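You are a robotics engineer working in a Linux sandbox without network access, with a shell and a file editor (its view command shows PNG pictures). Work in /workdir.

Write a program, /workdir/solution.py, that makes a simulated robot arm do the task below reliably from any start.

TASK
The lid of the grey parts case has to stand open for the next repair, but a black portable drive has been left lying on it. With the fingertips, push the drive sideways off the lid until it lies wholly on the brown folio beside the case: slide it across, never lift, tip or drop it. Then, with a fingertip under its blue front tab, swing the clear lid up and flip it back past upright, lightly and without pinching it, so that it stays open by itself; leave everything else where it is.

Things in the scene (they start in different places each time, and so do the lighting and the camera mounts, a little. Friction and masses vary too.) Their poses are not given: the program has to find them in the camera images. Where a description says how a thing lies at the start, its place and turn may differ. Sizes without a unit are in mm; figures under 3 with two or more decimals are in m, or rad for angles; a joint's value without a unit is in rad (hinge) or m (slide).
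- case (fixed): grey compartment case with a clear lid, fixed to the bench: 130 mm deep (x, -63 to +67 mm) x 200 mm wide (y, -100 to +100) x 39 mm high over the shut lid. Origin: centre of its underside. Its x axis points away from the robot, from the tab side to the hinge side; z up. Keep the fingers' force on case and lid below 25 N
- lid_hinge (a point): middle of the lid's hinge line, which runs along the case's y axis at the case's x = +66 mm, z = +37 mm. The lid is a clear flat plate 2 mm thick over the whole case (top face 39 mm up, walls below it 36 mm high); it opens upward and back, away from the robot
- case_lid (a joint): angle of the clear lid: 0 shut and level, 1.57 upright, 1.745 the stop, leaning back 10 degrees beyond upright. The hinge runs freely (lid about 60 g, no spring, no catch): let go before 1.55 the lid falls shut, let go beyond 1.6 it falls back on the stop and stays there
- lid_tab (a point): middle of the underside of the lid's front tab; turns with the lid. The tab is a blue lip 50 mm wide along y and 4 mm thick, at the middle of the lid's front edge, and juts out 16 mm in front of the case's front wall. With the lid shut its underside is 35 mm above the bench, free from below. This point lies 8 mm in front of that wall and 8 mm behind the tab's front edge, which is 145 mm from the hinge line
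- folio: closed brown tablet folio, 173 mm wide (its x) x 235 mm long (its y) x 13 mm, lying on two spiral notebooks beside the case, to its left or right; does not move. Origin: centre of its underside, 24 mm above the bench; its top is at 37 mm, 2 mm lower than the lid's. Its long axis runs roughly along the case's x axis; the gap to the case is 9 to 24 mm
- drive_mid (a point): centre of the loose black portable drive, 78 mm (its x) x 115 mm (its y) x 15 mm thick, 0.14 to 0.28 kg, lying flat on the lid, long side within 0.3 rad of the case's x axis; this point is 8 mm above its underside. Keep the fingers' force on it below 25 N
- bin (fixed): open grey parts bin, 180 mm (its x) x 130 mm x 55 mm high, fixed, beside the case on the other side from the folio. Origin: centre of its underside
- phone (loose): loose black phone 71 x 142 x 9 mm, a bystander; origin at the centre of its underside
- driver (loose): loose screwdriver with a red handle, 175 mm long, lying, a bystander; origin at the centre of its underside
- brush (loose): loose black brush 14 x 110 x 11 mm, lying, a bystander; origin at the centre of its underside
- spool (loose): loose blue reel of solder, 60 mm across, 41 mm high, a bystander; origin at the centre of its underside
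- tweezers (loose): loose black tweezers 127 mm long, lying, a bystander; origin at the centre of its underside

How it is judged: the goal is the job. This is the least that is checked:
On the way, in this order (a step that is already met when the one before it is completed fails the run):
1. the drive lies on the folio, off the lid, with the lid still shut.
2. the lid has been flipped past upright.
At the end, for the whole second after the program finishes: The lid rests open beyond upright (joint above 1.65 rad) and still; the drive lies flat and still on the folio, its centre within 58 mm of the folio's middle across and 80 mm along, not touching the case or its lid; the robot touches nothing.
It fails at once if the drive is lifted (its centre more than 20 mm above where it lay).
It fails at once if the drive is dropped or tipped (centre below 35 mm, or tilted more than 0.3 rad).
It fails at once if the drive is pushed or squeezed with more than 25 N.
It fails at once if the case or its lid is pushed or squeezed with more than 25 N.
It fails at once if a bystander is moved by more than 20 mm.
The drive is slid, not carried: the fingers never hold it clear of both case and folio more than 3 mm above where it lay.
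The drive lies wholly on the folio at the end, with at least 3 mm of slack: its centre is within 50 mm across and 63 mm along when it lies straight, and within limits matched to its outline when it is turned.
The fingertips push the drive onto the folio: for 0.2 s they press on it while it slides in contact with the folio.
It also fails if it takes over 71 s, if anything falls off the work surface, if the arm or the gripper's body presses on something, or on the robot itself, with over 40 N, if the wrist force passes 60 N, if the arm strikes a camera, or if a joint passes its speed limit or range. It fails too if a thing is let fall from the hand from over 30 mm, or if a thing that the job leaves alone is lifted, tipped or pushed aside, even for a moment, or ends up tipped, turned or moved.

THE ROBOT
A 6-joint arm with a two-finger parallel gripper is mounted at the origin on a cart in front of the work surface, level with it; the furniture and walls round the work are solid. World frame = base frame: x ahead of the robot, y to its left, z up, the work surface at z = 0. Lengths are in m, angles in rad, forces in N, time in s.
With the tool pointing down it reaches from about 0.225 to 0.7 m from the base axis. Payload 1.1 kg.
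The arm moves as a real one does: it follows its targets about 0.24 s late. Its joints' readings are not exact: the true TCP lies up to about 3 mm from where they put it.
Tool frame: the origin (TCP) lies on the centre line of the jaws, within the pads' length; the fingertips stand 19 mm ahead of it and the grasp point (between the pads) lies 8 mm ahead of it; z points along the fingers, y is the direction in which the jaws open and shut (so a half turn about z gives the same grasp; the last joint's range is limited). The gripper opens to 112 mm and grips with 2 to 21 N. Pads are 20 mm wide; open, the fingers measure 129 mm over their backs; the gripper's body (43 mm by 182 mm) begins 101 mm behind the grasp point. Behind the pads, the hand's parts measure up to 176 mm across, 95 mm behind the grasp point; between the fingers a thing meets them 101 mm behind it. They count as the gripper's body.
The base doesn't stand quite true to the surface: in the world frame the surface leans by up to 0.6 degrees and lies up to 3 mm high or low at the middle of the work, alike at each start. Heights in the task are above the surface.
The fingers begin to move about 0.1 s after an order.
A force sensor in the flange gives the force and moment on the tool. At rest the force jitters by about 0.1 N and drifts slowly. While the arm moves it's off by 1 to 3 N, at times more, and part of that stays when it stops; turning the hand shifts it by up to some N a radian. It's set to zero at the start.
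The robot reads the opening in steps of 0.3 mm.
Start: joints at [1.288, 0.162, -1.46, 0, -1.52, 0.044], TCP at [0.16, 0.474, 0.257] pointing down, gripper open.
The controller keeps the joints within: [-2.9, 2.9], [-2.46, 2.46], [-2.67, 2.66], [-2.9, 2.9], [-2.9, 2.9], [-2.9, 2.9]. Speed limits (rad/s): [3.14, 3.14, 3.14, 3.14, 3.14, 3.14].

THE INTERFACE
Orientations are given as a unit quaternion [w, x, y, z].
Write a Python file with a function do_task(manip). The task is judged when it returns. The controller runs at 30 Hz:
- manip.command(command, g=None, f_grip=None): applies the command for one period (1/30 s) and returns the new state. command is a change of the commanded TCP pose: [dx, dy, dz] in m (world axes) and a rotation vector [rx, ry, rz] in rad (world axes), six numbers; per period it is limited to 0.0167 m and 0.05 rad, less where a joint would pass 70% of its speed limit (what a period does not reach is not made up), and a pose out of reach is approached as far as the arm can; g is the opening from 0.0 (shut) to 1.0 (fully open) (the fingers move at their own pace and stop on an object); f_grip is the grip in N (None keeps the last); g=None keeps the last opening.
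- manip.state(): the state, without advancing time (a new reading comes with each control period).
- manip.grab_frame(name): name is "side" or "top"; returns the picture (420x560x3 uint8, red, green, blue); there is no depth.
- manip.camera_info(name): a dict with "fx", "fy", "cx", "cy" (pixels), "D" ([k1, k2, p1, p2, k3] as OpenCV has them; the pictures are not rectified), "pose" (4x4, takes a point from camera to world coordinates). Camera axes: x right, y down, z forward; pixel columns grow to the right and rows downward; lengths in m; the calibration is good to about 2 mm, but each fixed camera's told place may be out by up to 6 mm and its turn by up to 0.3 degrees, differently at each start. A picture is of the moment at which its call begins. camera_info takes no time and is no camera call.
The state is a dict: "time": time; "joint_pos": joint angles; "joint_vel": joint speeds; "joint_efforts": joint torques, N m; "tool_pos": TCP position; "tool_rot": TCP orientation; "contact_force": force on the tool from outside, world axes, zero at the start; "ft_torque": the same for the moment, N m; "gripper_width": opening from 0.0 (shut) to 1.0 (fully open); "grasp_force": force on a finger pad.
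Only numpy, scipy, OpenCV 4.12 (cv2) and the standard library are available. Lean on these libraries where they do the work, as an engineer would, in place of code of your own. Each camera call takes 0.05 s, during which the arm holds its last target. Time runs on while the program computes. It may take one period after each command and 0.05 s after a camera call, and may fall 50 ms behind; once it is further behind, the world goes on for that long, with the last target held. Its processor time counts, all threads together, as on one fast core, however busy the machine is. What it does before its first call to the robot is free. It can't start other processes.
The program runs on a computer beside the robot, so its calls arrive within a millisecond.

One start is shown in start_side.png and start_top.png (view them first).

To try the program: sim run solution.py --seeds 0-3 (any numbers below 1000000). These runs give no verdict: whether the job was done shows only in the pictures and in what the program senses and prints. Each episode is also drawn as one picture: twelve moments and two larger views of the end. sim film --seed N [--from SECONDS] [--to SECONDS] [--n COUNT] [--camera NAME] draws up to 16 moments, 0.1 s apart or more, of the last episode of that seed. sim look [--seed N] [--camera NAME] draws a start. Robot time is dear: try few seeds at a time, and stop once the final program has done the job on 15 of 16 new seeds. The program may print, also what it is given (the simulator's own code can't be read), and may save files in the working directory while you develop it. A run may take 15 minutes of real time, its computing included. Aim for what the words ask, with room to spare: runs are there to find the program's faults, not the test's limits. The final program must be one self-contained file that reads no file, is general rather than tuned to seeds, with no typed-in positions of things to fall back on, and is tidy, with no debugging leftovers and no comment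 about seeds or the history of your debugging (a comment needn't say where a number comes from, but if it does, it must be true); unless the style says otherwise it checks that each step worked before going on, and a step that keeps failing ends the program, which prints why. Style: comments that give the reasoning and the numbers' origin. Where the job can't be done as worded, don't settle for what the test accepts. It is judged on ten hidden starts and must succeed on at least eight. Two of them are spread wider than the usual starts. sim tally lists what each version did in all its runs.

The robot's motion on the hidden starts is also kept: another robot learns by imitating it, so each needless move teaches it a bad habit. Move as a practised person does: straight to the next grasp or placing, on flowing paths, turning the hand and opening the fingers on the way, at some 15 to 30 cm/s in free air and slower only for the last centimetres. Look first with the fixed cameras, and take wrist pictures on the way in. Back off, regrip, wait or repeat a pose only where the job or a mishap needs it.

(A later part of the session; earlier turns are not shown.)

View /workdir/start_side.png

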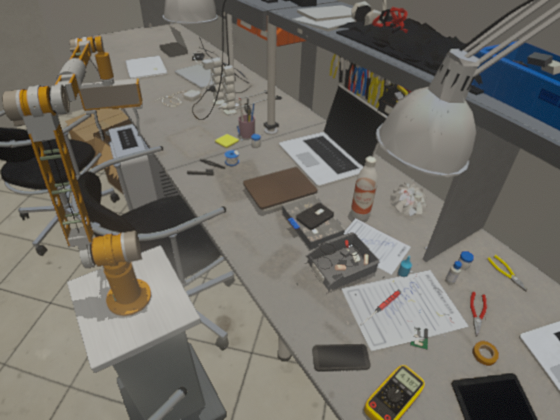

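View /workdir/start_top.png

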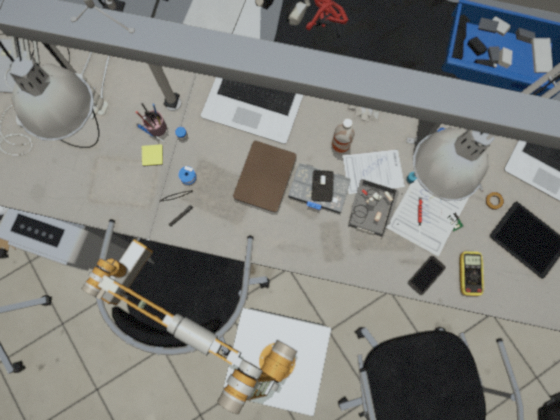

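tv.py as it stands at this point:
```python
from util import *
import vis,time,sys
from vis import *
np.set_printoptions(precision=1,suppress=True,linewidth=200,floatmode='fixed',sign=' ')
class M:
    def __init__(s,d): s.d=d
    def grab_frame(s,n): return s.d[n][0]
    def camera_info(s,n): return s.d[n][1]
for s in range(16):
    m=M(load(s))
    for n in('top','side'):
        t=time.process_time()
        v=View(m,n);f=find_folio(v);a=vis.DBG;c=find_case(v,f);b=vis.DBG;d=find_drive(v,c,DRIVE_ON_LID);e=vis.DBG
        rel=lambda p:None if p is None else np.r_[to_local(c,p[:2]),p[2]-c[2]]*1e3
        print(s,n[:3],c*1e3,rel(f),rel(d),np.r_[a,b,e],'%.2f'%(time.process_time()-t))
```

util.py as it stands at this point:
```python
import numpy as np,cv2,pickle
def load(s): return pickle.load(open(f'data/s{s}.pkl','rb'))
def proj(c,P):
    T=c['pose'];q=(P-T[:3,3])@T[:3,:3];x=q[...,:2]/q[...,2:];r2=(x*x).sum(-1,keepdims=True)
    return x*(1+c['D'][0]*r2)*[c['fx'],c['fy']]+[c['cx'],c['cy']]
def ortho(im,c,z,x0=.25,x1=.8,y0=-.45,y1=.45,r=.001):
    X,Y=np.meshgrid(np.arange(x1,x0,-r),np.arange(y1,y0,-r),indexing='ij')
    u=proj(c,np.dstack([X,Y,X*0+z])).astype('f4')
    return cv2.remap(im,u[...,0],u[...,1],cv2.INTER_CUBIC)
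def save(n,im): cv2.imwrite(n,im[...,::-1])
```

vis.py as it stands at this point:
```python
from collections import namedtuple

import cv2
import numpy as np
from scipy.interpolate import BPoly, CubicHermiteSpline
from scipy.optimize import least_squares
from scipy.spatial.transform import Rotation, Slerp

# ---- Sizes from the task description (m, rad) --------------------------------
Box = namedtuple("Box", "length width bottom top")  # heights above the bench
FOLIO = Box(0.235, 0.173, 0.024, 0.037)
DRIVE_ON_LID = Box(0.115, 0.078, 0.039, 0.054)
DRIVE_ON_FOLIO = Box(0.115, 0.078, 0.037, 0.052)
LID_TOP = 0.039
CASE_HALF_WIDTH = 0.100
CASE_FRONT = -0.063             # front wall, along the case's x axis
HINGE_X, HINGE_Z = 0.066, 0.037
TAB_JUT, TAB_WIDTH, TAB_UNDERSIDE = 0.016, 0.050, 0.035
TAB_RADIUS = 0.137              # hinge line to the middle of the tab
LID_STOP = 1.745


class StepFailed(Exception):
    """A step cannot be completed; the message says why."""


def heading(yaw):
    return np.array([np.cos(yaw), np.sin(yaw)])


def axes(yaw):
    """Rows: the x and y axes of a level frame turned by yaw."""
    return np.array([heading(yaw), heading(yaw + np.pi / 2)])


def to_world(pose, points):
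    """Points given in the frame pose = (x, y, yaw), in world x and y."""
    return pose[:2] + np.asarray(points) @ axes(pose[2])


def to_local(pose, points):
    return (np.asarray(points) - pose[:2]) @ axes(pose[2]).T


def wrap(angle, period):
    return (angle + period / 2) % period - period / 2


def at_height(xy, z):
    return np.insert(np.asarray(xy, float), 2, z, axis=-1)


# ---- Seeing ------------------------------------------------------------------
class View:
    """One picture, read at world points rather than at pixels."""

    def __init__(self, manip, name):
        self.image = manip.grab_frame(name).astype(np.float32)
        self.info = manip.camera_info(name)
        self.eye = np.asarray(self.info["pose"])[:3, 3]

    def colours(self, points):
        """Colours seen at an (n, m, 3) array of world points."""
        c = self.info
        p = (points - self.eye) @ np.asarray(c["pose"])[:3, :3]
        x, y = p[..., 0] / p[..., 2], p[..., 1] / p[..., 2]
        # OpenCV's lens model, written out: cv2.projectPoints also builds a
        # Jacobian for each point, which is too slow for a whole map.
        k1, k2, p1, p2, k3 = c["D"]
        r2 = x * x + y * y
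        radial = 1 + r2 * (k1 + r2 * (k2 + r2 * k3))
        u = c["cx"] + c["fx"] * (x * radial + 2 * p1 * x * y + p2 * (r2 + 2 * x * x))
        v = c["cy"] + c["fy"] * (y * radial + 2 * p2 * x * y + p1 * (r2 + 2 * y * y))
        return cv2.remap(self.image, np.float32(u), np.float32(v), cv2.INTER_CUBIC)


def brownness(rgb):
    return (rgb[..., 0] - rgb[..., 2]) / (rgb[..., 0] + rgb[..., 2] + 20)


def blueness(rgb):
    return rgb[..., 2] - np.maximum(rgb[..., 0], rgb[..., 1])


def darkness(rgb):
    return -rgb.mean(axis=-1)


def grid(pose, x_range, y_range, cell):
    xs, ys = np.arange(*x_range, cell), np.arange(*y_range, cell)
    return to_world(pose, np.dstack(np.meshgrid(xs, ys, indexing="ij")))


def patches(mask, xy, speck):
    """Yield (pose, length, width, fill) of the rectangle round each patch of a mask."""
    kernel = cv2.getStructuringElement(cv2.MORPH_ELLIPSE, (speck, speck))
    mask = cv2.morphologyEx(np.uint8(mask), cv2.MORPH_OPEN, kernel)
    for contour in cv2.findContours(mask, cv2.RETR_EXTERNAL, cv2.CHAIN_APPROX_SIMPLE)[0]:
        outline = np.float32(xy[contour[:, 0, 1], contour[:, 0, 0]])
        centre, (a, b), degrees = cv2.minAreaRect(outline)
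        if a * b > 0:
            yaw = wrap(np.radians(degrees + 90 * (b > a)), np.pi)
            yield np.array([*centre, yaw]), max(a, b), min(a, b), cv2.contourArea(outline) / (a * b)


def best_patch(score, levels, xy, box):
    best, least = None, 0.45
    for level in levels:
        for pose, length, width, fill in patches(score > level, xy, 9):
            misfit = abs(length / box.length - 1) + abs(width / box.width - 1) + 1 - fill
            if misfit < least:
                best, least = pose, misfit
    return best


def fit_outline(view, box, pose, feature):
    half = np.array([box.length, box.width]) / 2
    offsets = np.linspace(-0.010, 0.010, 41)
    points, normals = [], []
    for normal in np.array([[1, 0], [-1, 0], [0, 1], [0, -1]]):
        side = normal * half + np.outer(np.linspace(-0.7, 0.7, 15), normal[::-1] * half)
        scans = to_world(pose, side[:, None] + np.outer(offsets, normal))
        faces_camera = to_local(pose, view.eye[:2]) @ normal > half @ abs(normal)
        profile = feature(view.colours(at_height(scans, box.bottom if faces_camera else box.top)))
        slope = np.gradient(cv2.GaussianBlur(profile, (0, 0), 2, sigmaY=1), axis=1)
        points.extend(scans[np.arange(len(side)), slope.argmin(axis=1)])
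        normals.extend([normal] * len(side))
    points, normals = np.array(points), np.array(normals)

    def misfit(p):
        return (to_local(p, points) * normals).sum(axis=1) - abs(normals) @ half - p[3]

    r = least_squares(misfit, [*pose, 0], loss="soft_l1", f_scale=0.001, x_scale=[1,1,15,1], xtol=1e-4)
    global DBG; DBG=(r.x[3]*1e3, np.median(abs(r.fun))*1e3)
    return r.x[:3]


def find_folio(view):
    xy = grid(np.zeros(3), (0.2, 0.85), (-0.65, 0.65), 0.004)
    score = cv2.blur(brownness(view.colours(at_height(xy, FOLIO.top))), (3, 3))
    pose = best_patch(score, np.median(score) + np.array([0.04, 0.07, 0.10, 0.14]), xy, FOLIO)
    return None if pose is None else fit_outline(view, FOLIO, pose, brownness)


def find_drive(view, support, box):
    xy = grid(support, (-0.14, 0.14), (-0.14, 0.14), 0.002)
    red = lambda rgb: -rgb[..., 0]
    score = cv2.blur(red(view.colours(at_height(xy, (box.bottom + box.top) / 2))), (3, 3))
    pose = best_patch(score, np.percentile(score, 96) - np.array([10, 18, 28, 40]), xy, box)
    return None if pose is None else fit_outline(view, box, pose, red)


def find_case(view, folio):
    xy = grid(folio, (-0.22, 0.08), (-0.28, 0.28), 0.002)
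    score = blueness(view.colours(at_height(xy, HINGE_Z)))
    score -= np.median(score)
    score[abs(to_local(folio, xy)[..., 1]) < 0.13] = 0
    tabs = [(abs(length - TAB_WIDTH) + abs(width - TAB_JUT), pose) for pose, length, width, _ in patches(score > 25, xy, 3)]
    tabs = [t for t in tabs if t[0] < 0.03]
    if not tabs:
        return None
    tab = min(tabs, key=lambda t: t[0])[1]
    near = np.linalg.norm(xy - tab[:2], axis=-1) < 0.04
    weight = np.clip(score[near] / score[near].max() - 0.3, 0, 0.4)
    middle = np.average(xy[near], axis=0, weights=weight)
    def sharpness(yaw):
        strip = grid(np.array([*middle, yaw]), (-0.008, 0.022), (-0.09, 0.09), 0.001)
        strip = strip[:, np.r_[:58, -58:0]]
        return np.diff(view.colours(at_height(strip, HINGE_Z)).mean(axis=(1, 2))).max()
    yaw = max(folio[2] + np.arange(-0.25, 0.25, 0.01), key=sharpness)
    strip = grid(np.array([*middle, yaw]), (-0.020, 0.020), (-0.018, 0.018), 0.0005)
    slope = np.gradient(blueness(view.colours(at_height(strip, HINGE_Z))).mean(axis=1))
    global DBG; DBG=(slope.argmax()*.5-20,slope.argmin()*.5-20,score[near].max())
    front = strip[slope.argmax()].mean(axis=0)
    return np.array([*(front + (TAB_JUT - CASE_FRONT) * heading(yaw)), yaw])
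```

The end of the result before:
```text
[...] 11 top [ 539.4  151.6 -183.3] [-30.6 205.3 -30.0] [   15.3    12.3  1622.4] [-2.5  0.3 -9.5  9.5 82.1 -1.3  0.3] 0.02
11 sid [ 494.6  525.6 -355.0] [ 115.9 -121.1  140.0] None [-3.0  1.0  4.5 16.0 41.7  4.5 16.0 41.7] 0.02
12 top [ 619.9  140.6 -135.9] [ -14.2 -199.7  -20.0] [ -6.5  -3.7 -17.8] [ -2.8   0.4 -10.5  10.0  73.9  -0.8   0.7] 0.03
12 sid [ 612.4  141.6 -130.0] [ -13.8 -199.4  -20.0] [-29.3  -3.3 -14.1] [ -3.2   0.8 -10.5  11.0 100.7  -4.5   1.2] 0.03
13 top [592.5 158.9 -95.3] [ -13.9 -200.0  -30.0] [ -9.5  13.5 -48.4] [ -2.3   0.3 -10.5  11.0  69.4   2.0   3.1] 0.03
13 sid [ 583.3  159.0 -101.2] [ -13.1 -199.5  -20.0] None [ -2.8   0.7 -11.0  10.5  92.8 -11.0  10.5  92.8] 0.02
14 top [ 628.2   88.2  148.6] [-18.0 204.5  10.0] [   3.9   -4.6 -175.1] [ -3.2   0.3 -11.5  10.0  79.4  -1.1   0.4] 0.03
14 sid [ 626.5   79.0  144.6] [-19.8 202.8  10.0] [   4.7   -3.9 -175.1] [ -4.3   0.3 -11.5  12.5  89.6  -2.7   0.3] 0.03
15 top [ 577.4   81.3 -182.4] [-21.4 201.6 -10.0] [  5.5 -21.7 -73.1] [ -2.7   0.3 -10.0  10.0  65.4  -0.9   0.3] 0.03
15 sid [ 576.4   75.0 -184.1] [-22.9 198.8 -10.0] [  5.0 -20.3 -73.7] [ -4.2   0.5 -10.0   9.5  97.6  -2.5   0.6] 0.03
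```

```bash
cd /workdir; python3 - <<'E'
s=open('vis.py').read()
s=s.replace("return -rgb.mean(axis=-1)","return -rgb.max(axis=-1)").replace("red = lambda rgb: -rgb[..., 0]","red = darkness")
open('vis.py','w').write(s)
E
python3 tv.py | cut -c1-150; cat vis.py > probe.py; cat >> probe.py <<'E'
import pickle,time
def do_task(m):
    vs=[View(m,n) for n in('top','side')]
    fs=[find_folio(v) for v in vs]; off=np.r_[(fs[1]-fs[0])[:2]/2,0]
    c=find_case(vs[0],fs[0]); d=find_drive(vs[0],c,DRIVE_ON_LID); f=fs[0]+off;c=c+off;d=d+off
    s=m.state();P=s['tool_pos'].copy();R=Rotation.from_quat(s['tool_rot'],scalar_first=True);log=[];ims=[]
    def step(p,r,g=None):
        nonlocal P,R
        s=m.command(np.r_[p-P,(r*R.inv()).as_rotvec()],g=g);P,R=p,r;log.append((P,R.as_quat(),s));return s
    def go(p,r,T,g=None,w=20):
        p0=P;sl=Slerp([0,1],Rotation.concatenate([R,r]))
        for t in np.linspace(0,1,int(T*30)):
            u=t*t*(3-2*t);step(p0+(p-p0)*u,sl(u),g)
        for i in range(w): s=step(P,R)
        print('at',P.round(4),((s['tool_pos']-P)*1e3).round(1),s['contact_force'].round(1))
    def touch(v,n):
        f0=m.state()['contact_force']
        for i in range(n):
            s=step(P+v/30,R)
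            if -(s['contact_force']-f0)@v/np.linalg.norm(v)>2.5:break
        print('touch',s['time'],i,(to_local(c,s['tool_pos'][:2])*1e3).round(1),s['tool_pos'][2])
        for i in range(15): s=step(P,R)
        print(' then',s['contact_force']-f0,(s['tool_pos']-P)*1e3)
    rot=lambda yaw,tilt:Rotation.from_euler('ZYX',[yaw,-tilt,np.pi])
    sd=np.sign(to_local(c,f[:2])[1])
    q=to_world(c,[0,-sd*.085]);r=rot(c[2]+np.pi/2,0)
    go(at_height(q,.13),r,2.5,.4);go(at_height(q,.068),r,1.);touch(np.array([0,0,-.01]),70)
    go(at_height(q,.10),r,.7)
    go(at_height(f[:2],.1),r,1.5);go(at_height(f[:2],.066),r,1.);touch(np.array([0,0,-.01]),70)
    go(at_height(f[:2],.12),r,.7)
    r=rot(c[2],np.radians(50));tip=r.apply([0,0,.019]);q=to_world(c,[-.105,0])
    go(at_height(q,.12)-tip,r,2.,0.)
    ims.append([(m.grab_frame(n),m.camera_info(n)) for n in('top','side')]+[m.state()])
    go(at_height(q,.017)-tip,r,1.5);touch(np.r_[heading(c[2]),0]*.015,120)
    go(at_height(q,.017)-tip,r,1.);touch(np.array([0,0,-.01]),70)
    go(at_height(q,.03)-tip,r,.5)
    pickle.dump((log,ims,c),open('data/probe.pkl','wb'))
E
sim run probe.py --seeds 3
```

```text
0 top [ 544.4   43.7 -196.0] [ -22.4 -197.2   10.0] [ -8.3  13.2 208.5] [-2.3  0.2 -9.0  8.5 76.4 -1.1  0.3] 0.03
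0 sid [ 536.9   44.6 -199.7] [ -22.8 -195.6   20.0] [ -9.0  12.7 209.2] [-3.3  0.4 -9.0  9.5 91.5 -2.8  0.3] 0.03
1 top [ 565.8   66.4  162.2] [ -20.2 -202.7   10.0] [   3.0   -7.3 -214.5] [ -3.0   0.7 -10.0  11.0  80.0  -1.2   0.4] 0.03
1 sid [ 570.3   52.6  173.2] [ -21.3 -204.4   -0.0] [   4.6   -7.8 -235.9] [ -3.9   1.3 -11.0  12.0  97.4  -2.6   0.5] 0.03
2 top [ 597.2  109.3 -168.1] [ -27.9 -202.1  -20.0] [  14.9  -11.8 1504.3] [ -1.8   0.9 -10.0   9.5  78.3  -0.7   0.4] 0.03
2 sid [ 596.6  118.9 -166.5] [ -28.5 -202.2  -20.0] [  14.9  -12.4 1528.7] [ -2.3   0.4 -10.0   9.5  93.3  -1.6   0.4] 0.03
3 top [ 590.3   56.9   30.8] [ -17.3 -203.7  -20.0] [   0.8   11.6 -138.5] [ -3.1   0.3 -11.0  10.5  68.7  -1.1   0.3] 0.03
3 sid [ 592.6   60.4   35.9] [ -19.8 -203.2  -30.0] [   0.1   10.4 -150.3] [ -3.3   0.6 -10.5  11.5  89.8  -2.7   0.4] 0.03
4 top [ 583.5   22.4 -173.9] [ -15.7 -200.7  -20.0] [   3.0   21.5  277.9] [ -3.5   0.3 -10.0   9.0  73.9  -1.1   0.4] 0.03
4 sid [ 587.7   20.4 -172.3] [ -14.6 -201.2  -20.0] [   3.4   21.6  268.1] [ -3.7   0.8 -10.0   9.0  83.5  -2.1   0.4] 0.03
5 top [579.2 165.5 -84.6] [-32.0 202.1 -30.0] [   9.9  -14.4 1524.7] [ -3.2   0.2 -10.5   9.0  80.6  -1.2   0.3] 0.03
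5 sid [580.6 172.1 -91.7] [-34.9 204.9 -20.0] [  11.4  -12.7 1527.9] [ -3.2   0.4 -10.5  11.5 104.2  -1.8   0.4] 0.03
6 top [517.6  98.1 -42.2] [-10.6 204.3 -20.0] [   6.7   14.3 -275.1] [ -2.2   0.2 -10.0   9.0  64.8  -0.6   0.4] 0.03
6 sid [ 606.9  441.4 -231.3] [ -53.2 -144.8  160.0] None [-3.6  0.4 13.5 19.5 42.2 13.5 19.5 42.2] 0.02
7 top [ 602.4   65.4  151.0] [-23.5 206.3  20.0] [ -3.3   4.6 -72.7] [ -2.3   0.4 -10.5  11.0  81.5  -1.0   0.3] 0.03
7 sid [ 593.0   68.4  147.6] [-22.9 204.9  20.0] [ -0.9   3.9 -70.9] [ -3.9   0.4 -12.5  12.5  98.4  -2.3   0.4] 0.03
8 top [ 579.7   87.9   84.9] [-11.9 201.0  -0.0] [ -1.3   0.2 122.5] [ -2.4   0.3 -11.0  11.5  80.6  -1.0   0.3] 0.03
8 sid [ 578.9   82.1   83.9] [-10.3 199.2  -0.0] [  0.0  -0.5 102.7] [ -4.5   0.3 -12.5  12.0  91.1  -2.2   0.4] 0.03
9 top [ 627.7   50.4  103.8] [-19.3 206.2  30.0] [   4.2   21.6 -111.5] [ -2.6   0.4 -10.0   9.5  67.6  -1.3   0.3] 0.03
9 sid [ 639.6  411.0 -114.0] [ -49.5 -160.6  250.0] None [-4.5  0.3  4.0 18.5 50.4  4.0 18.5 50.4] 0.02
10 top [ 590.8    6.2 -144.9] [ -25.1 -198.7   30.0] [    2.1   -17.8 -1324.2] [ -3.0   0.4 -10.0   9.5  72.0  -0.9   0.4] 0.03
10 sid [ 590.0   11.8 -138.6] [ -25.4 -200.6   20.0] [    2.8   -17.5 -1321.9] [ -3.1   0.9 -10.5  10.0  79.1  -1.6   0.6] 0.03
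11 top [ 539.4  151.6 -183.3] [-30.6 205.3 -30.0] [   15.3    12.3  1622.4] [-2.5  0.3 -9.5  9.5 82.1 -1.3  0.3] 0.03
11 sid [ 494.6  525.6 -355.0] [ 115.9 -121.1  140.0] None [-3.0  1.0  4.5 16.0 41.7  4.5 16.0 41.7] 0.02
12 top [ 619.9  140.6 -135.9] [ -14.2 -199.7  -20.0] [ -4.9  -3.7 -21.7] [ -2.8   0.4 -10.5  10.0  73.9  -1.5   0.3] 0.03
12 sid [ 612.4  141.6 -130.0] [ -13.8 -199.4  -20.0] [ -4.9  -3.6 -26.4] [ -3.2   0.8 -10.5  11.0 100.7  -2.7   0.8] 0.03
13 top [592.5 158.9 -95.3] [ -13.9 -200.0  -30.0] [-1.4 13.7  0.3] [ -2.3   0.3 -10.5  11.0  69.4  -0.6   0.3] 0.03
13 sid [ 583.3  159.0 -101.2] [ -13.1 -199.5  -20.0] [-1.7 13.9 -8.1] [ -2.8   0.7 -11.0  10.5  92.8  -2.6   0.4] 0.03
14 top [ 628.2   88.2  148.6] [-18.0 204.5  10.0] [   3.5   -4.5 -179.8] [ -3.2   0.3 -11.5  10.0  79.4  -0.9   0.3] 0.03
14 sid [ 626.5   79.0  144.6] [-19.8 202.8  10.0] [   4.5   -3.9 -180.1] [ -4.3   0.3 -11.5  12.5  89.6  -2.6   0.3] 0.03
15 top [ 577.4   81.3 -182.4] [-21.4 201.6 -10.0] [  5.6 -21.6 -75.9] [ -2.7   0.3 -10.0  10.0  65.4  -1.0   0.3] 0.03
15 sid [ 576.4   75.0 -184.1] [-22.9 198.8 -10.0] [  5.1 -20.4 -75.1] [ -4.2   0.5 -10.0   9.5  97.6  -2.6   0.7] 0.03
seed 3: ran (31.7 s)
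  peaks (forces smoothed over 0.04 s; joint_speed as a share of its limit): {'wrist_N': 8.74, 'joint_speed': 0.68}
  printed:
    at [0.5881 0.1438 0.13  ] [1.5 0.8 0.2] [-0.5 -0.1 -0.2]
    at [0.5881 0.1438 0.068 ] [ 2.1 -0.7  0.3] [-0.7  0.3  0.2]
    touch 6.2667 39 [ 2.  84.2] 0.058312733392925045
     then [-2.39108131 -0.26239288  7.65725874] [ 2.05309558 -0.74448443  3.50492691]
    at [0.5881 0.1438 0.1   ] [ 1.9 -0.6 -0.1] [-0.5 -0.1 -0.7]
    at [ 0.5797 -0.1453  0.1   ] [2.2 0.4 0.1] [-0.6  0.3 -0.1]
    at [ 0.5797 -0.1453  0.066 ] [ 2.  -0.7  0.2] [-0.6  0.1 -0.1]
    touch 13.4333 43 [ -15.4 -204.5] 0.055138508251258746
     then [-2.91478387  1.35313169  7.99673345] [ 1.96626532 -0.76181853  3.74478152]
    at [ 0.5797 -0.1453  0.12  ] [ 1.9 -0.6 -0.3] [-0.5 -0.1 -0.7]
    at [0.4712 0.0552 0.1322] [  8.3 -15.1  -0.5] [ 0.1 -2.   0.7]
    at [0.4712 0.0552 0.0292] [  4.2 -27.7  41.1] [-0.5 -1.5  0.7]
    touch 24.2333 119 [-59.2 -27.7] 0.07081342339381394
     then [ 0.07918664 -0.04380953 -0.15273191] [  4.49502795 -27.5900036   41.5873089 ]
    at [0.4712 0.0552 0.0292] [  4.8 -27.6  41.6] [ 0.4 -1.3  0.6]
    touch 28.7333 69 [-114.4  -28.9] 0.05174601496057682
     then [-0.3817838  -0.15335216  0.34995076] [  4.77036021 -28.82743726  42.42222913]
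    at [0.4712 0.0552 0.0422] [  4.6 -28.8  41.9] [-0.  -1.7  0.3]
seed 3 drawn, picture: /workdir/pics/film_17_3.png
1 run
```

View /workdir/pics/film_17_3.png

```bash
cd /workdir; cat > an.py <<'E'
from util import *
from scipy.spatial.transform import Rotation as Ro
from scipy.optimize import least_squares
np.set_printoptions(precision=4,suppress=True,linewidth=200)
log,ims,c=pickle.load(open('data/probe.pkl','rb'))
for P,R,s in log[::15]: print('%.2f'%s['time'],P,s['tool_pos'],s['joint_pos'].round(2),s['contact_force'].round(1))
for P,R,s in log[175:200]: print('%.2f'%s['time'],P,s['tool_pos'],s['contact_force'].round(1))
def fk(q,a,sg):
    R=np.eye(3);p=np.zeros(3)
    offs=[[0,0,0],[a[0],0,a[1]],[a[2],0,a[3]],[a[4],0,a[5]],[0,0,0],[a[6],0,a[7]]]
    for qi,ax,o,g in zip(q,'zyyzyz',offs,sg):
        p=p+R@o;R=R@Ro.from_euler(ax,qi*g).as_matrix()
    return p,R
import itertools
for s4 in(1,-1):
  for s6 in (1,-1):
    sg=[1,1,-1,s4,-1,s6]
    L=log[::20]
    r=least_squares(lambda a:np.concatenate([fk(s['joint_pos'],a,sg)[0]-s['tool_pos'] for _,_,s in L]),np.ones(8)*.1)
    e=np.array([(Ro.from_matrix(fk(s['joint_pos'],r.x,sg)[1]).inv()*Ro.from_quat(s['tool_rot'],scalar_first=True)).as_matrix().ravel() for _,_,s in L])
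    print(sg,r.x,abs(r.fun).max(),e.mean(0),e.std(0).max())
o=[]
for im,ci in ims[0][:2]:
    u=proj(ci,ims[0][2]['tool_pos']).astype(int);o.append(cv2.resize(im[u[1]-70:u[1]+70,u[0]-90:u[0]+50],None,fx=6,fy=6,interpolation=cv2.INTER_CUBIC))
save('a.png',np.hstack(o))
E
python3 an.py
```

View /workdir/a.png

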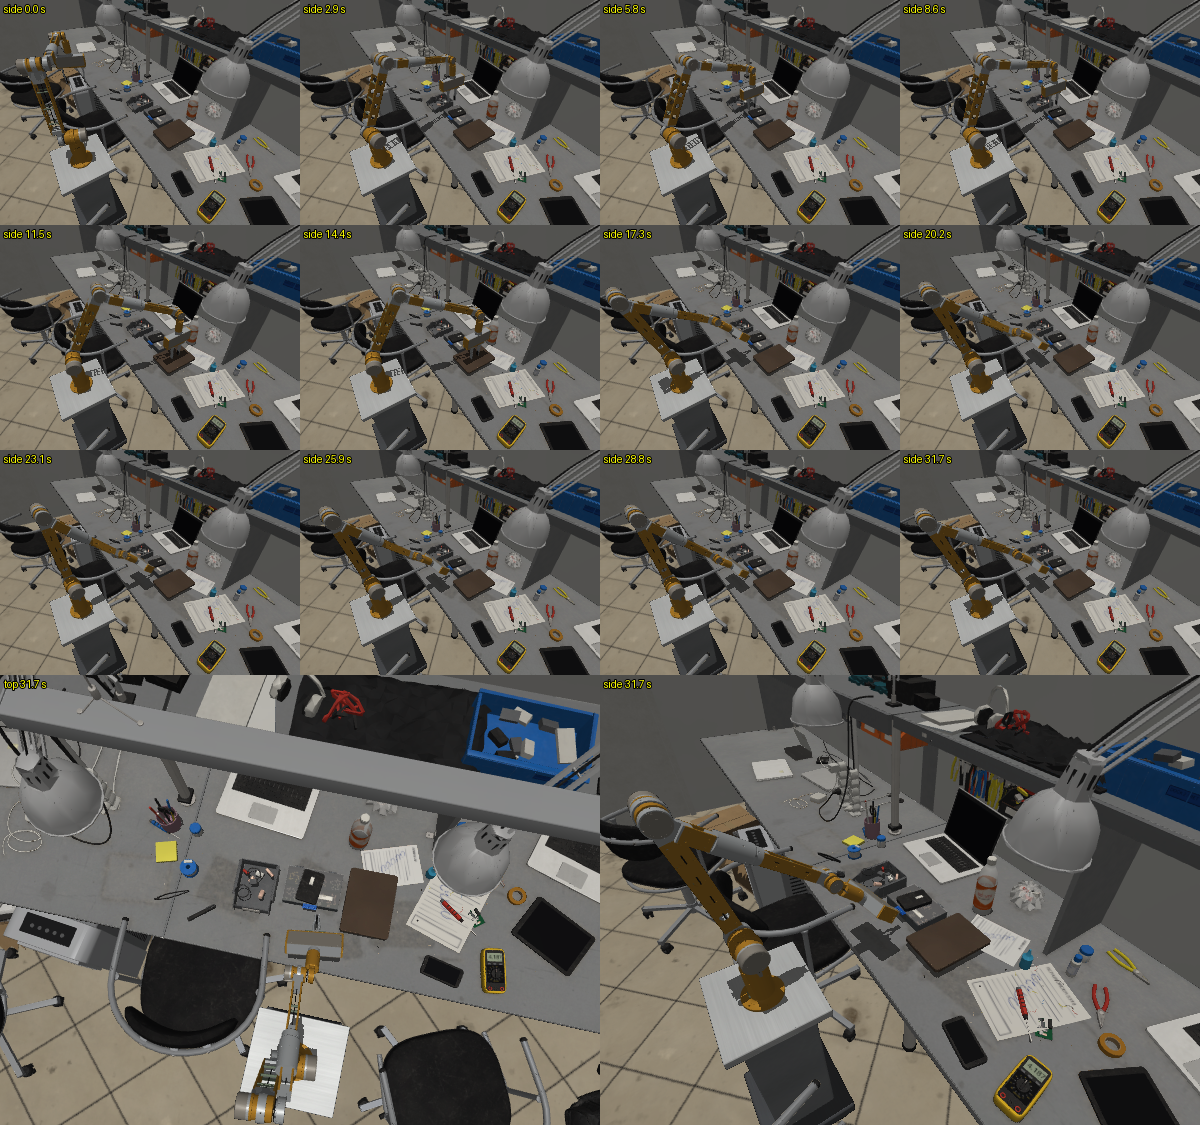

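```text
0.13 [0.1585 0.4742 0.2573] [0.1585 0.4741 0.2574] [ 1.29  0.16 -1.46  0.   -1.52  0.04] [-0.1 -0.1 -0.1]
0.63 [0.2043 0.4389 0.2438] [0.1782 0.4608 0.2532] [ 1.25  0.14 -1.49  0.   -1.51 -0.02] [-0.6  0.3  0.7]
1.13 [0.3131 0.3553 0.2115] [0.2632 0.3974 0.2284] [ 1.03  0.11 -1.59  0.   -1.44 -0.3 ] [-0.5  0.9 -0.8]
1.63 [0.4419 0.2562 0.1733] [0.3846 0.3022 0.1921] [ 0.71  0.15 -1.62 -0.   -1.37 -0.72] [-1.2 -0.4  0.1]
2.13 [0.5478 0.1748 0.1419] [0.5043 0.2092 0.1567] [ 0.43  0.32 -1.5  -0.   -1.32 -1.1 ] [-1.  -0.3  0.3]
2.63 [0.5881 0.1438 0.13  ] [0.5784 0.1493 0.1344] [ 0.29  0.46 -1.36 -0.   -1.31 -1.3 ] [ 0.1  0.2 -0.9]
3.13 [0.5881 0.1438 0.13  ] [0.5896 0.1439 0.1303] [ 0.28  0.49 -1.33 -0.   -1.32 -1.32] [-0.8  0.1 -0.3]
3.63 [0.5881 0.1438 0.113 ] [0.5906 0.1443 0.1278] [ 0.28  0.5  -1.33 -0.   -1.31 -1.32] [-0.4 -0.1 -0.1]
4.13 [0.5881 0.1438 0.0712] [0.5902 0.1431 0.0881] [ 0.27  0.53 -1.38 -0.   -1.23 -1.32] [-0.1 -0.  -0.3]
4.63 [0.5881 0.1438 0.068 ] [0.5902 0.1431 0.0691] [ 0.27  0.54 -1.4  -0.   -1.19 -1.32] [-0.7  0.2  0.2]
5.13 [0.5881 0.1438 0.066 ] [0.5902 0.1431 0.0678] [ 0.27  0.54 -1.4  -0.   -1.19 -1.32] [-0.3  0.1  0.2]
5.63 [0.5881 0.1438 0.061 ] [0.5901 0.1431 0.0634] [ 0.27  0.55 -1.41 -0.   -1.18 -1.32] [-0.1 -0.   0.1]
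6.13 [0.5881 0.1438 0.056 ] [0.5901 0.143  0.0584] [ 0.27  0.55 -1.41 -0.   -1.17 -1.32] [-0.3  0.3  0.3]
6.63 [0.5881 0.1438 0.0547] [0.5902 0.143  0.0582] [ 0.27  0.55 -1.41 -0.   -1.17 -1.32] [-2.8  0.2  7.7]
7.13 [0.5881 0.1438 0.0773] [0.5901 0.143  0.0584] [ 0.27  0.55 -1.41 -0.   -1.17 -1.32] [-0.1  0.2  0.8]
7.63 [0.5881 0.1438 0.1   ] [0.5905 0.1431 0.0952] [ 0.27  0.52 -1.37 -0.   -1.24 -1.32] [-0.2  0.3 -0.7]
8.13 [0.5881 0.1438 0.1   ] [0.59   0.1432 0.0999] [ 0.27  0.51 -1.37 -0.   -1.25 -1.32] [-0.5 -0.1 -0.7]
8.63 [0.5861 0.0746 0.1   ] [0.5906 0.1181 0.1013] [ 0.23  0.5  -1.39 -0.   -1.25 -1.37] [-0.6  1.2 -0.3]
9.13 [ 0.582  -0.0674  0.1   ] [ 0.5879 -0.0039  0.1009] [ 0.03  0.46 -1.44 -0.   -1.23 -1.57] [-0.3  0.6 -1.4]
9.63 [ 0.5797 -0.1453  0.1   ] [ 0.5801 -0.1251  0.1015] [-0.18  0.48 -1.42 -0.   -1.25 -1.77] [-0.9  0.3  0. ]
10.13 [ 0.5797 -0.1453  0.1   ] [ 0.5819 -0.1448  0.1001] [-0.21  0.5  -1.4   0.   -1.25 -1.81] [-0.7  0.6  0. ]
10.63 [ 0.5797 -0.1453  0.0922] [ 0.5824 -0.1439  0.0992] [-0.21  0.5  -1.4   0.   -1.25 -1.81] [-0.9  0.3 -0.4]
11.13 [ 0.5797 -0.1453  0.0687] [ 0.5817 -0.146   0.0788] [-0.21  0.52 -1.42  0.   -1.2  -1.81] [-0.1  0.2 -0.2]
11.63 [ 0.5797 -0.1453  0.066 ] [ 0.5817 -0.146   0.0668] [-0.21  0.53 -1.43  0.   -1.18 -1.81] [-0.7  0.1  0.1]
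12.13 [ 0.5797 -0.1453  0.0643] [ 0.5817 -0.146   0.0659] [-0.21  0.53 -1.43  0.   -1.18 -1.81] [-0.4  0.3 -0. ]
12.63 [ 0.5797 -0.1453  0.0593] [ 0.5817 -0.146   0.0617] [-0.21  0.53 -1.44  0.   -1.17 -1.81] [-0.3  0.2 -0.1]
13.13 [ 0.5797 -0.1453  0.0543] [ 0.5817 -0.146   0.0567] [-0.21  0.54 -1.44  0.   -1.16 -1.81] [-0.5  0.   0.2]
13.63 [ 0.5797 -0.1453  0.0513] [ 0.5817 -0.1461  0.0551] [-0.21  0.54 -1.44  0.   -1.16 -1.81] [-3.   1.5  7. ]
14.13 [ 0.5797 -0.1453  0.0621] [ 0.5817 -0.1461  0.0551] [-0.21  0.54 -1.44  0.   -1.16 -1.81] [-3.3  1.4  7.7]
14.63 [ 0.5797 -0.1453  0.12  ] [ 0.5823 -0.1462  0.099 ] [-0.21  0.5  -1.4   0.   -1.24 -1.81] [-0.7 -0.1 -0.6]
15.13 [ 0.5797 -0.1453  0.12  ] [ 0.5816 -0.1459  0.1192] [-0.21  0.48 -1.37  0.   -1.29 -1.81] [-0.5  0.1 -0.8]
15.63 [ 0.5729 -0.1327  0.1208] [ 0.5824 -0.143   0.1222] [-0.21  0.47 -1.38  0.01 -1.28 -1.79] [ 0.5 -0.2  0.1]
16.13 [ 0.5405 -0.0728  0.1244] [ 0.5581 -0.1032  0.1237] [-0.23  0.31 -1.59  0.17 -1.11 -1.58] [ 0.1 -0.8 -0.6]
16.63 [0.5002 0.0017 0.129 ] [ 0.5211 -0.0335  0.1288] [-0.18 -0.   -2.    0.41 -0.72 -1.18] [-0.7 -1.2  1.1]
17.13 [0.4734 0.0511 0.132 ] [0.4871 0.0206 0.1286] [ 0.06 -0.24 -2.34  0.14 -0.3  -0.32] [ 0.3 -1.4  0. ]
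17.63 [0.4712 0.0552 0.1322] [0.4793 0.0375 0.1315] [ 0.16 -0.29 -2.45 -0.39 -0.18  0.38] [ 0.3 -2.1  0.5]
18.23 [0.4712 0.0552 0.1298] [0.4796 0.0406 0.1317] [ 0.17 -0.29 -2.45 -0.42 -0.16  0.42] [ 0.2 -2.1  0.8]
18.73 [0.4712 0.0552 0.0912] [0.481  0.0391 0.1134] [ 0.14 -0.25 -2.5  -0.75 -0.08  0.73] [ 0.1 -1.2  0.6]
19.23 [0.4712 0.0552 0.0428] [0.4782 0.0355 0.0905] [ 0.07 -0.2  -2.53 -1.15  0.01  1.08] [-0.3 -1.9  1. ]
19.73 [0.4712 0.0552 0.0292] [0.4735 0.0274 0.0701] [ 0.08 -0.15 -2.52 -0.69  0.02  0.63] [ 0.1 -1.3  1.2]
20.23 [0.4712 0.0552 0.0292] [0.4754 0.0275 0.0704] [ 0.09 -0.15 -2.51 -0.59  0.02  0.54] [-0.5 -1.5  0.7]
20.73 [0.4787 0.0554 0.0292] [0.48   0.0277 0.0708] [ 0.09 -0.14 -2.49 -0.48  0.01  0.44] [-1.  -1.7  0.7]
21.23 [0.4862 0.0556 0.0292] [0.4874 0.0279 0.0708] [ 0.09 -0.11 -2.47 -0.4   0.01  0.36] [-0.4 -1.4  0.6]
21.73 [0.4937 0.0558 0.0292] [0.4948 0.0287 0.0707] [ 0.09 -0.09 -2.45 -0.41  0.01  0.37] [-0.2 -1.4  1. ]
22.23 [0.5012 0.0561 0.0292] [0.5024 0.0284 0.0708] [ 0.09 -0.07 -2.43 -0.43  0.01  0.39] [-0.5 -1.6  0.7]
22.73 [0.5087 0.0563 0.0292] [0.5099 0.0286 0.0708] [ 0.09 -0.05 -2.41 -0.46  0.02  0.41] [-0.3 -1.4  0.8]
23.23 [0.5162 0.0565 0.0292] [0.5174 0.0288 0.0708] [ 0.08 -0.03 -2.4  -0.48  0.02  0.43] [-0.1 -1.   0.7]
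23.73 [0.5237 0.0568 0.0292] [0.5249 0.0291 0.0708] [ 0.08 -0.01 -2.38 -0.51  0.02  0.46] [-0.4 -1.3  0.8]
24.23 [0.5312 0.057  0.0292] [0.5324 0.0293 0.0708] [ 0.08  0.01 -2.36 -0.54  0.03  0.48] [-0.7 -1.3  0.7]
24.73 [0.5312 0.057  0.0292] [0.5357 0.0294 0.0708] [ 0.08  0.02 -2.35 -0.55  0.03  0.5 ] [-0.4 -1.5  0.6]
25.23 [0.5028 0.0561 0.0292] [0.5256 0.0284 0.0714] [ 0.08 -0.01 -2.38 -0.51  0.02  0.46] [ 0.8 -1.   0.2]
25.73 [0.4712 0.0552 0.0292] [0.486  0.0279 0.0711] [ 0.1  -0.12 -2.47 -0.39  0.    0.35] [-0.1 -1.2  0.6]
26.23 [0.4712 0.0552 0.0292] [0.4762 0.0276 0.0709] [ 0.1  -0.15 -2.49 -0.36 -0.    0.32] [ 0.5 -1.1  0.5]
26.73 [0.4712 0.0552 0.0259] [0.4761 0.028  0.0708] [ 0.1  -0.15 -2.5  -0.37  0.    0.33] [ 0.3 -1.7  0.5]
27.23 [0.4712 0.0552 0.0209] [0.4734 0.0257 0.0629] [ 0.1  -0.13 -2.5  -0.25  0.01  0.21] [ 0.1 -1.6  0.8]
27.73 [0.4712 0.0552 0.0159] [0.4737 0.0251 0.0582] [ 0.1  -0.12 -2.48 -0.03  0.01 -0.01] [ 0.1 -1.9  0.8]
28.23 [0.4712 0.0552 0.0109] [0.4761 0.0263 0.0556] [ 0.1  -0.1  -2.48 -0.    0.02 -0.04] [-0.2 -2.   0.6]
28.73 [0.4712 0.0552 0.0059] [0.4773 0.0265 0.0517] [ 0.1  -0.09 -2.48 -0.    0.04 -0.04] [ 0.1 -1.6  1. ]
29.23 [0.4712 0.0552 0.0059] [0.476  0.0263 0.0483] [ 0.1  -0.08 -2.48 -0.    0.05 -0.04] [ 0.  -1.5  0.9]
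29.73 [0.4712 0.0552 0.0422] [0.4746 0.0262 0.0661] [ 0.1  -0.14 -2.47  0.   -0.02 -0.04] [ 0.  -1.1  0.1]
30.23 [0.4712 0.0552 0.0422] [0.4757 0.0263 0.0836] [ 0.1  -0.18 -2.45  0.   -0.08 -0.04] [-0.1 -1.7  0.4]
5.97 [0.5881 0.1438 0.0577] [0.5901 0.143  0.0601] [-0.2  0.4  0.1]
6.00 [0.5881 0.1438 0.0573] [0.5901 0.143  0.0597] [-0.7  0.2 -0.1]
6.03 [0.5881 0.1438 0.057 ] [0.5901 0.143  0.0594] [-0.4  0.3  0.2]
6.07 [0.5881 0.1438 0.0567] [0.5901 0.143  0.0591] [-0.5  0.2  0.2]
6.10 [0.5881 0.1438 0.0563] [0.5901 0.143  0.0587] [-0.3  0.2  0.1]
6.13 [0.5881 0.1438 0.056 ] [0.5901 0.143  0.0584] [-0.3  0.3  0.3]
6.17 [0.5881 0.1438 0.0557] [0.5901 0.143  0.0584] [-0.4  0.5  0.9]
6.20 [0.5881 0.1438 0.0553] [0.5901 0.143  0.0584] [-0.2  0.4  1.9]
6.23 [0.5881 0.1438 0.055 ] [0.5901 0.143  0.0583] [-0.4  0.4  2. ]
6.27 [0.5881 0.1438 0.0547] [0.5901 0.143  0.0583] [-0.8  0.5  2.8]
6.30 [0.5881 0.1438 0.0547] [0.5901 0.143  0.0583] [-1.2  0.1  3.9]
6.33 [0.5881 0.1438 0.0547] [0.5901 0.143  0.0583] [-1.6  0.2  4.5]
6.37 [0.5881 0.1438 0.0547] [0.5901 0.143  0.0582] [-2.   0.1  5.4]
6.40 [0.5881 0.1438 0.0547] [0.5902 0.143  0.0582] [-2.3  0.1  6.2]
6.43 [0.5881 0.1438 0.0547] [0.5901 0.143  0.0582] [-2.5  0.   6.7]
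6.47 [0.5881 0.1438 0.0547] [0.5902 0.143  0.0582] [-2.7  0.1  7. ]
6.50 [0.5881 0.1438 0.0547] [0.5902 0.143  0.0582] [-2.8  0.2  7.1]
6.53 [0.5881 0.1438 0.0547] [0.5902 0.143  0.0582] [-3.   0.   7.6]
6.57 [0.5881 0.1438 0.0547] [0.5902 0.143  0.0582] [-2.9  0.1  7.6]
6.60 [0.5881 0.1438 0.0547] [0.5902 0.143  0.0582] [-3.1  0.1  7.7]
6.63 [0.5881 0.1438 0.0547] [0.5902 0.143  0.0582] [-2.8  0.2  7.7]
6.67 [0.5881 0.1438 0.0547] [0.5902 0.143  0.0582] [-2.9 -0.1  7.9]
6.70 [0.5881 0.1438 0.0547] [0.5902 0.143  0.0582] [-3.1 -0.   8. ]
6.73 [0.5881 0.1438 0.0547] [0.5902 0.143  0.0582] [-2.9  0.1  7.8]
6.77 [0.5881 0.1438 0.0547] [0.5902 0.143  0.0582] [-3.1  0.   7.8]
[1, 1, -1, 1, -1, 1] [ 0.0567  0.1563  0.0372  0.3712 -0.0082  0.379   0.0303  0.2539] 0.02272003051271353 [-1. -0. -0.  0. -1.  0. -0.  0.  1.] 1.823232741110434e-16
[1, 1, -1, 1, -1, -1] [ 0.0567  0.1563  0.0372  0.3712 -0.0082  0.379   0.0303  0.2539] 0.02272003051271353 [ 0.0851  0.1768  0.     -0.1768  0.0851 -0.     -0.      0.      1.    ] 0.8140921924343089
[1, 1, -1, -1, -1, 1] [ 0.0366 -0.0285  0.0773  0.2598 -0.1384  0.3097 -0.0305  0.0973] 0.055823753490535234 [-0.8279 -0.2448 -0.0171  0.2432 -0.8294 -0.     -0.012   0.0052  0.9965] 0.39976449068018
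[1, 1, -1, -1, -1, -1] [ 0.0366 -0.0285  0.0773  0.2598 -0.1384  0.3097 -0.0305  0.0973] 0.055823753490535234 [-0.0726 -0.1009  0.012   0.1009 -0.0691  0.0052 -0.012   0.0052  0.9965] 0.9212931275679591
```

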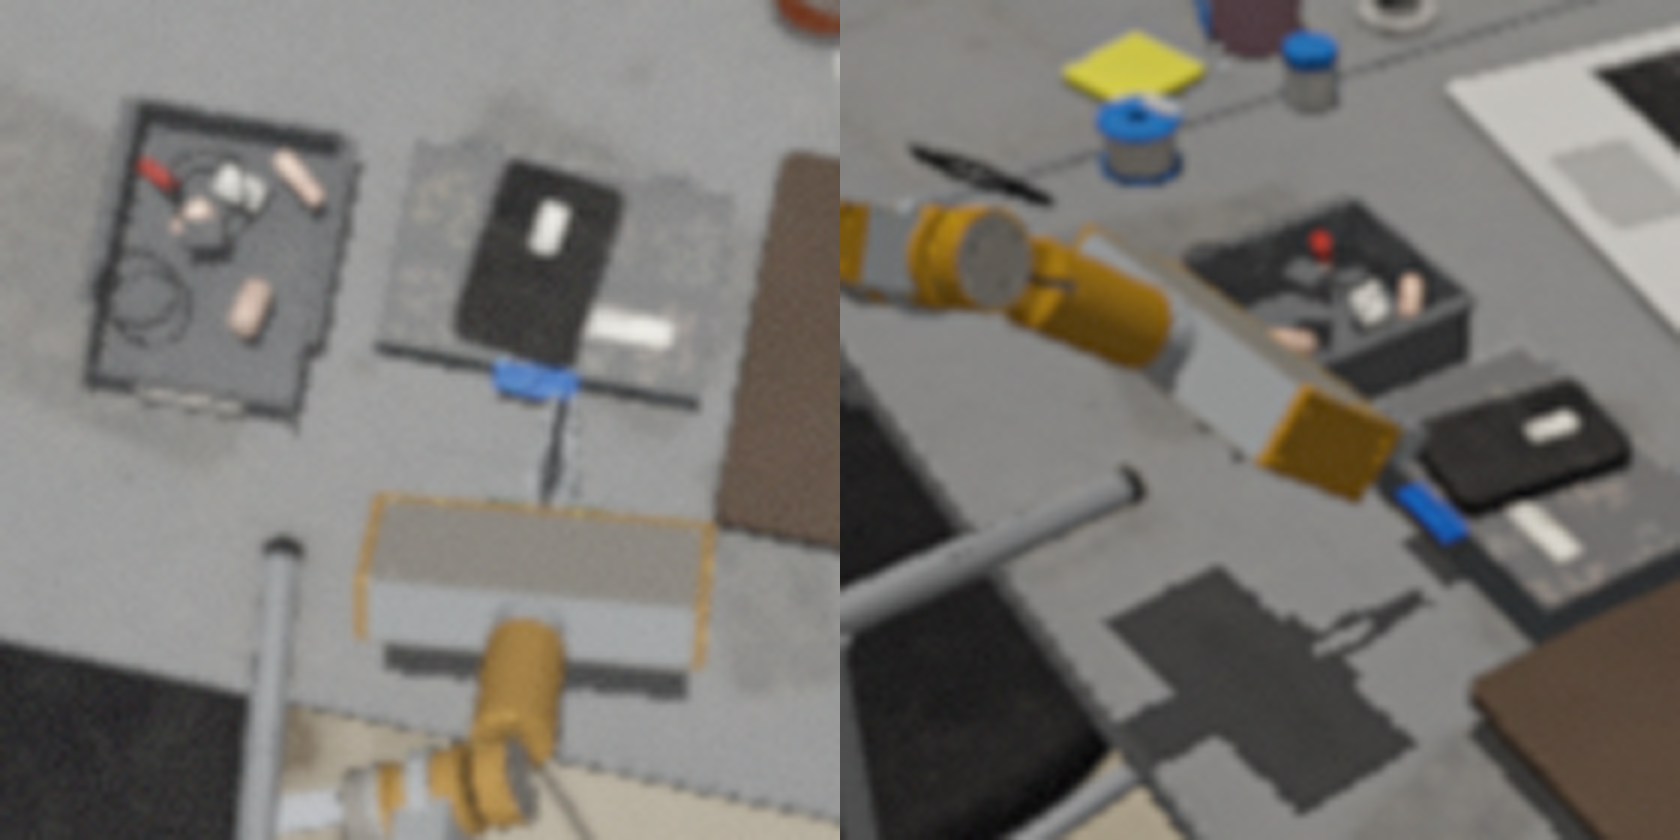

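```bash
cd /workdir; cat > kin.py <<'E'
from util import *
from scipy.spatial.transform import Rotation as Ro
from scipy.optimize import least_squares
np.set_printoptions(precision=3,suppress=True,linewidth=200)
log,ims,c=pickle.load(open('data/probe.pkl','rb'))
def fk(q,a):
    R=np.eye(3);p=np.zeros(3)
    offs=[[0,0,0],[a[0],a[8],a[1]],[a[2],0,a[3]],[a[4],0,a[5]],[a[10],a[9],0],[a[6],0,a[7]]]
    for qi,ax,o,g in zip(q,'zyyzyz',offs,[1,1,-1,1,-1,1]):
        p=p+R@o;R=R@Ro.from_euler(ax,qi*g).as_matrix()
    return p,R@np.diag([-1,-1,1])
r=least_squares(lambda a:np.concatenate([fk(s['joint_pos'],a)[0]-s['tool_pos'] for _,_,s in log[::20]]),np.ones(11)*.1);A=r.x
def ik(p,R,q):
    def f(q):
        a,b=fk(q,A);return np.r_[a-p,.3*(Ro.from_matrix(b)*R.inv()).as_rotvec()]
    r=least_squares(f,q);return r.x,abs(r.fun).max()
if __name__=='__main__':
  print(A,abs(r.fun).max())
  for tilt in(25,30,35):
    for x,y,yaw in[(.47,0,0),(.52,.05,.2),(.52,.15,-.25),(.58,.08,0),(.66,.1,0)]:
        R=Ro.from_euler('ZYZX',[yaw,-np.radians(tilt),np.pi/2,np.pi]);h=np.array([np.cos(yaw),np.sin(yaw),0])
        print(tilt,x,y,yaw,*[ik(np.array([x,y,z])+h*d-R.apply([0,0,.019]),R,[0,0,-2,0,-.8,-1.5])[0] for d,z in[(-.09,.008),(.08,.175)]])
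  R=Ro.from_euler('ZX',[np.pi/2,np.pi])
  for x in(.7,.73,.75,.77): print(x,ik([x,0,.065],R,[0,.6,-1,0,-1.5,-1.5]),ik([x,0,.12],R,[0,.6,-1,0,-1.5,-1.5]))
  d=load(0)
  def tri(a,b): return least_squares(lambda P:np.r_[proj(d['top'][1],P)-a,proj(d['side'][1],P)-b],[.5,0,.3]).x
  im=[cv2.resize(d[n][0],None,fx=2,fy=2) for n in('top','side')]
  for k,n in enumerate(('top','side')):
    for (x,z),col in zip([(.75,.5),(.72,.58),(.80,.4)],[(255,0,0),(0,255,0),(0,0,255)]):
      for y in np.arange(-.4,.5,.05): cv2.circle(im[k],(2*proj(d[n][1],np.array([x,y,z]))).astype(int),3,col,-1)
  save('a.png',np.vstack(im))
E
python3 kin.py
```

View /workdir/a.png

```text
[ 0.     0.197  0.     0.384  0.     0.438  0.     0.296  0.015 -0.036 -0.   ] 1.296908802572716e-09
Traceback (most recent call last):
  File "/workdir/kin.py", line 21, in <module>
    R=Ro.from_euler('ZYZX',[yaw,-np.radians(tilt),np.pi/2,np.pi]);h=np.array([np.cos(yaw),np.sin(yaw),0])
  File "scipy/spatial/transform/_rotation.pyx", line 1413, in scipy.spatial.transform._rotation.Rotation.from_euler
ValueError: Expected axis specification to be a non-empty string of upto 3 characters, got ZYZX
```

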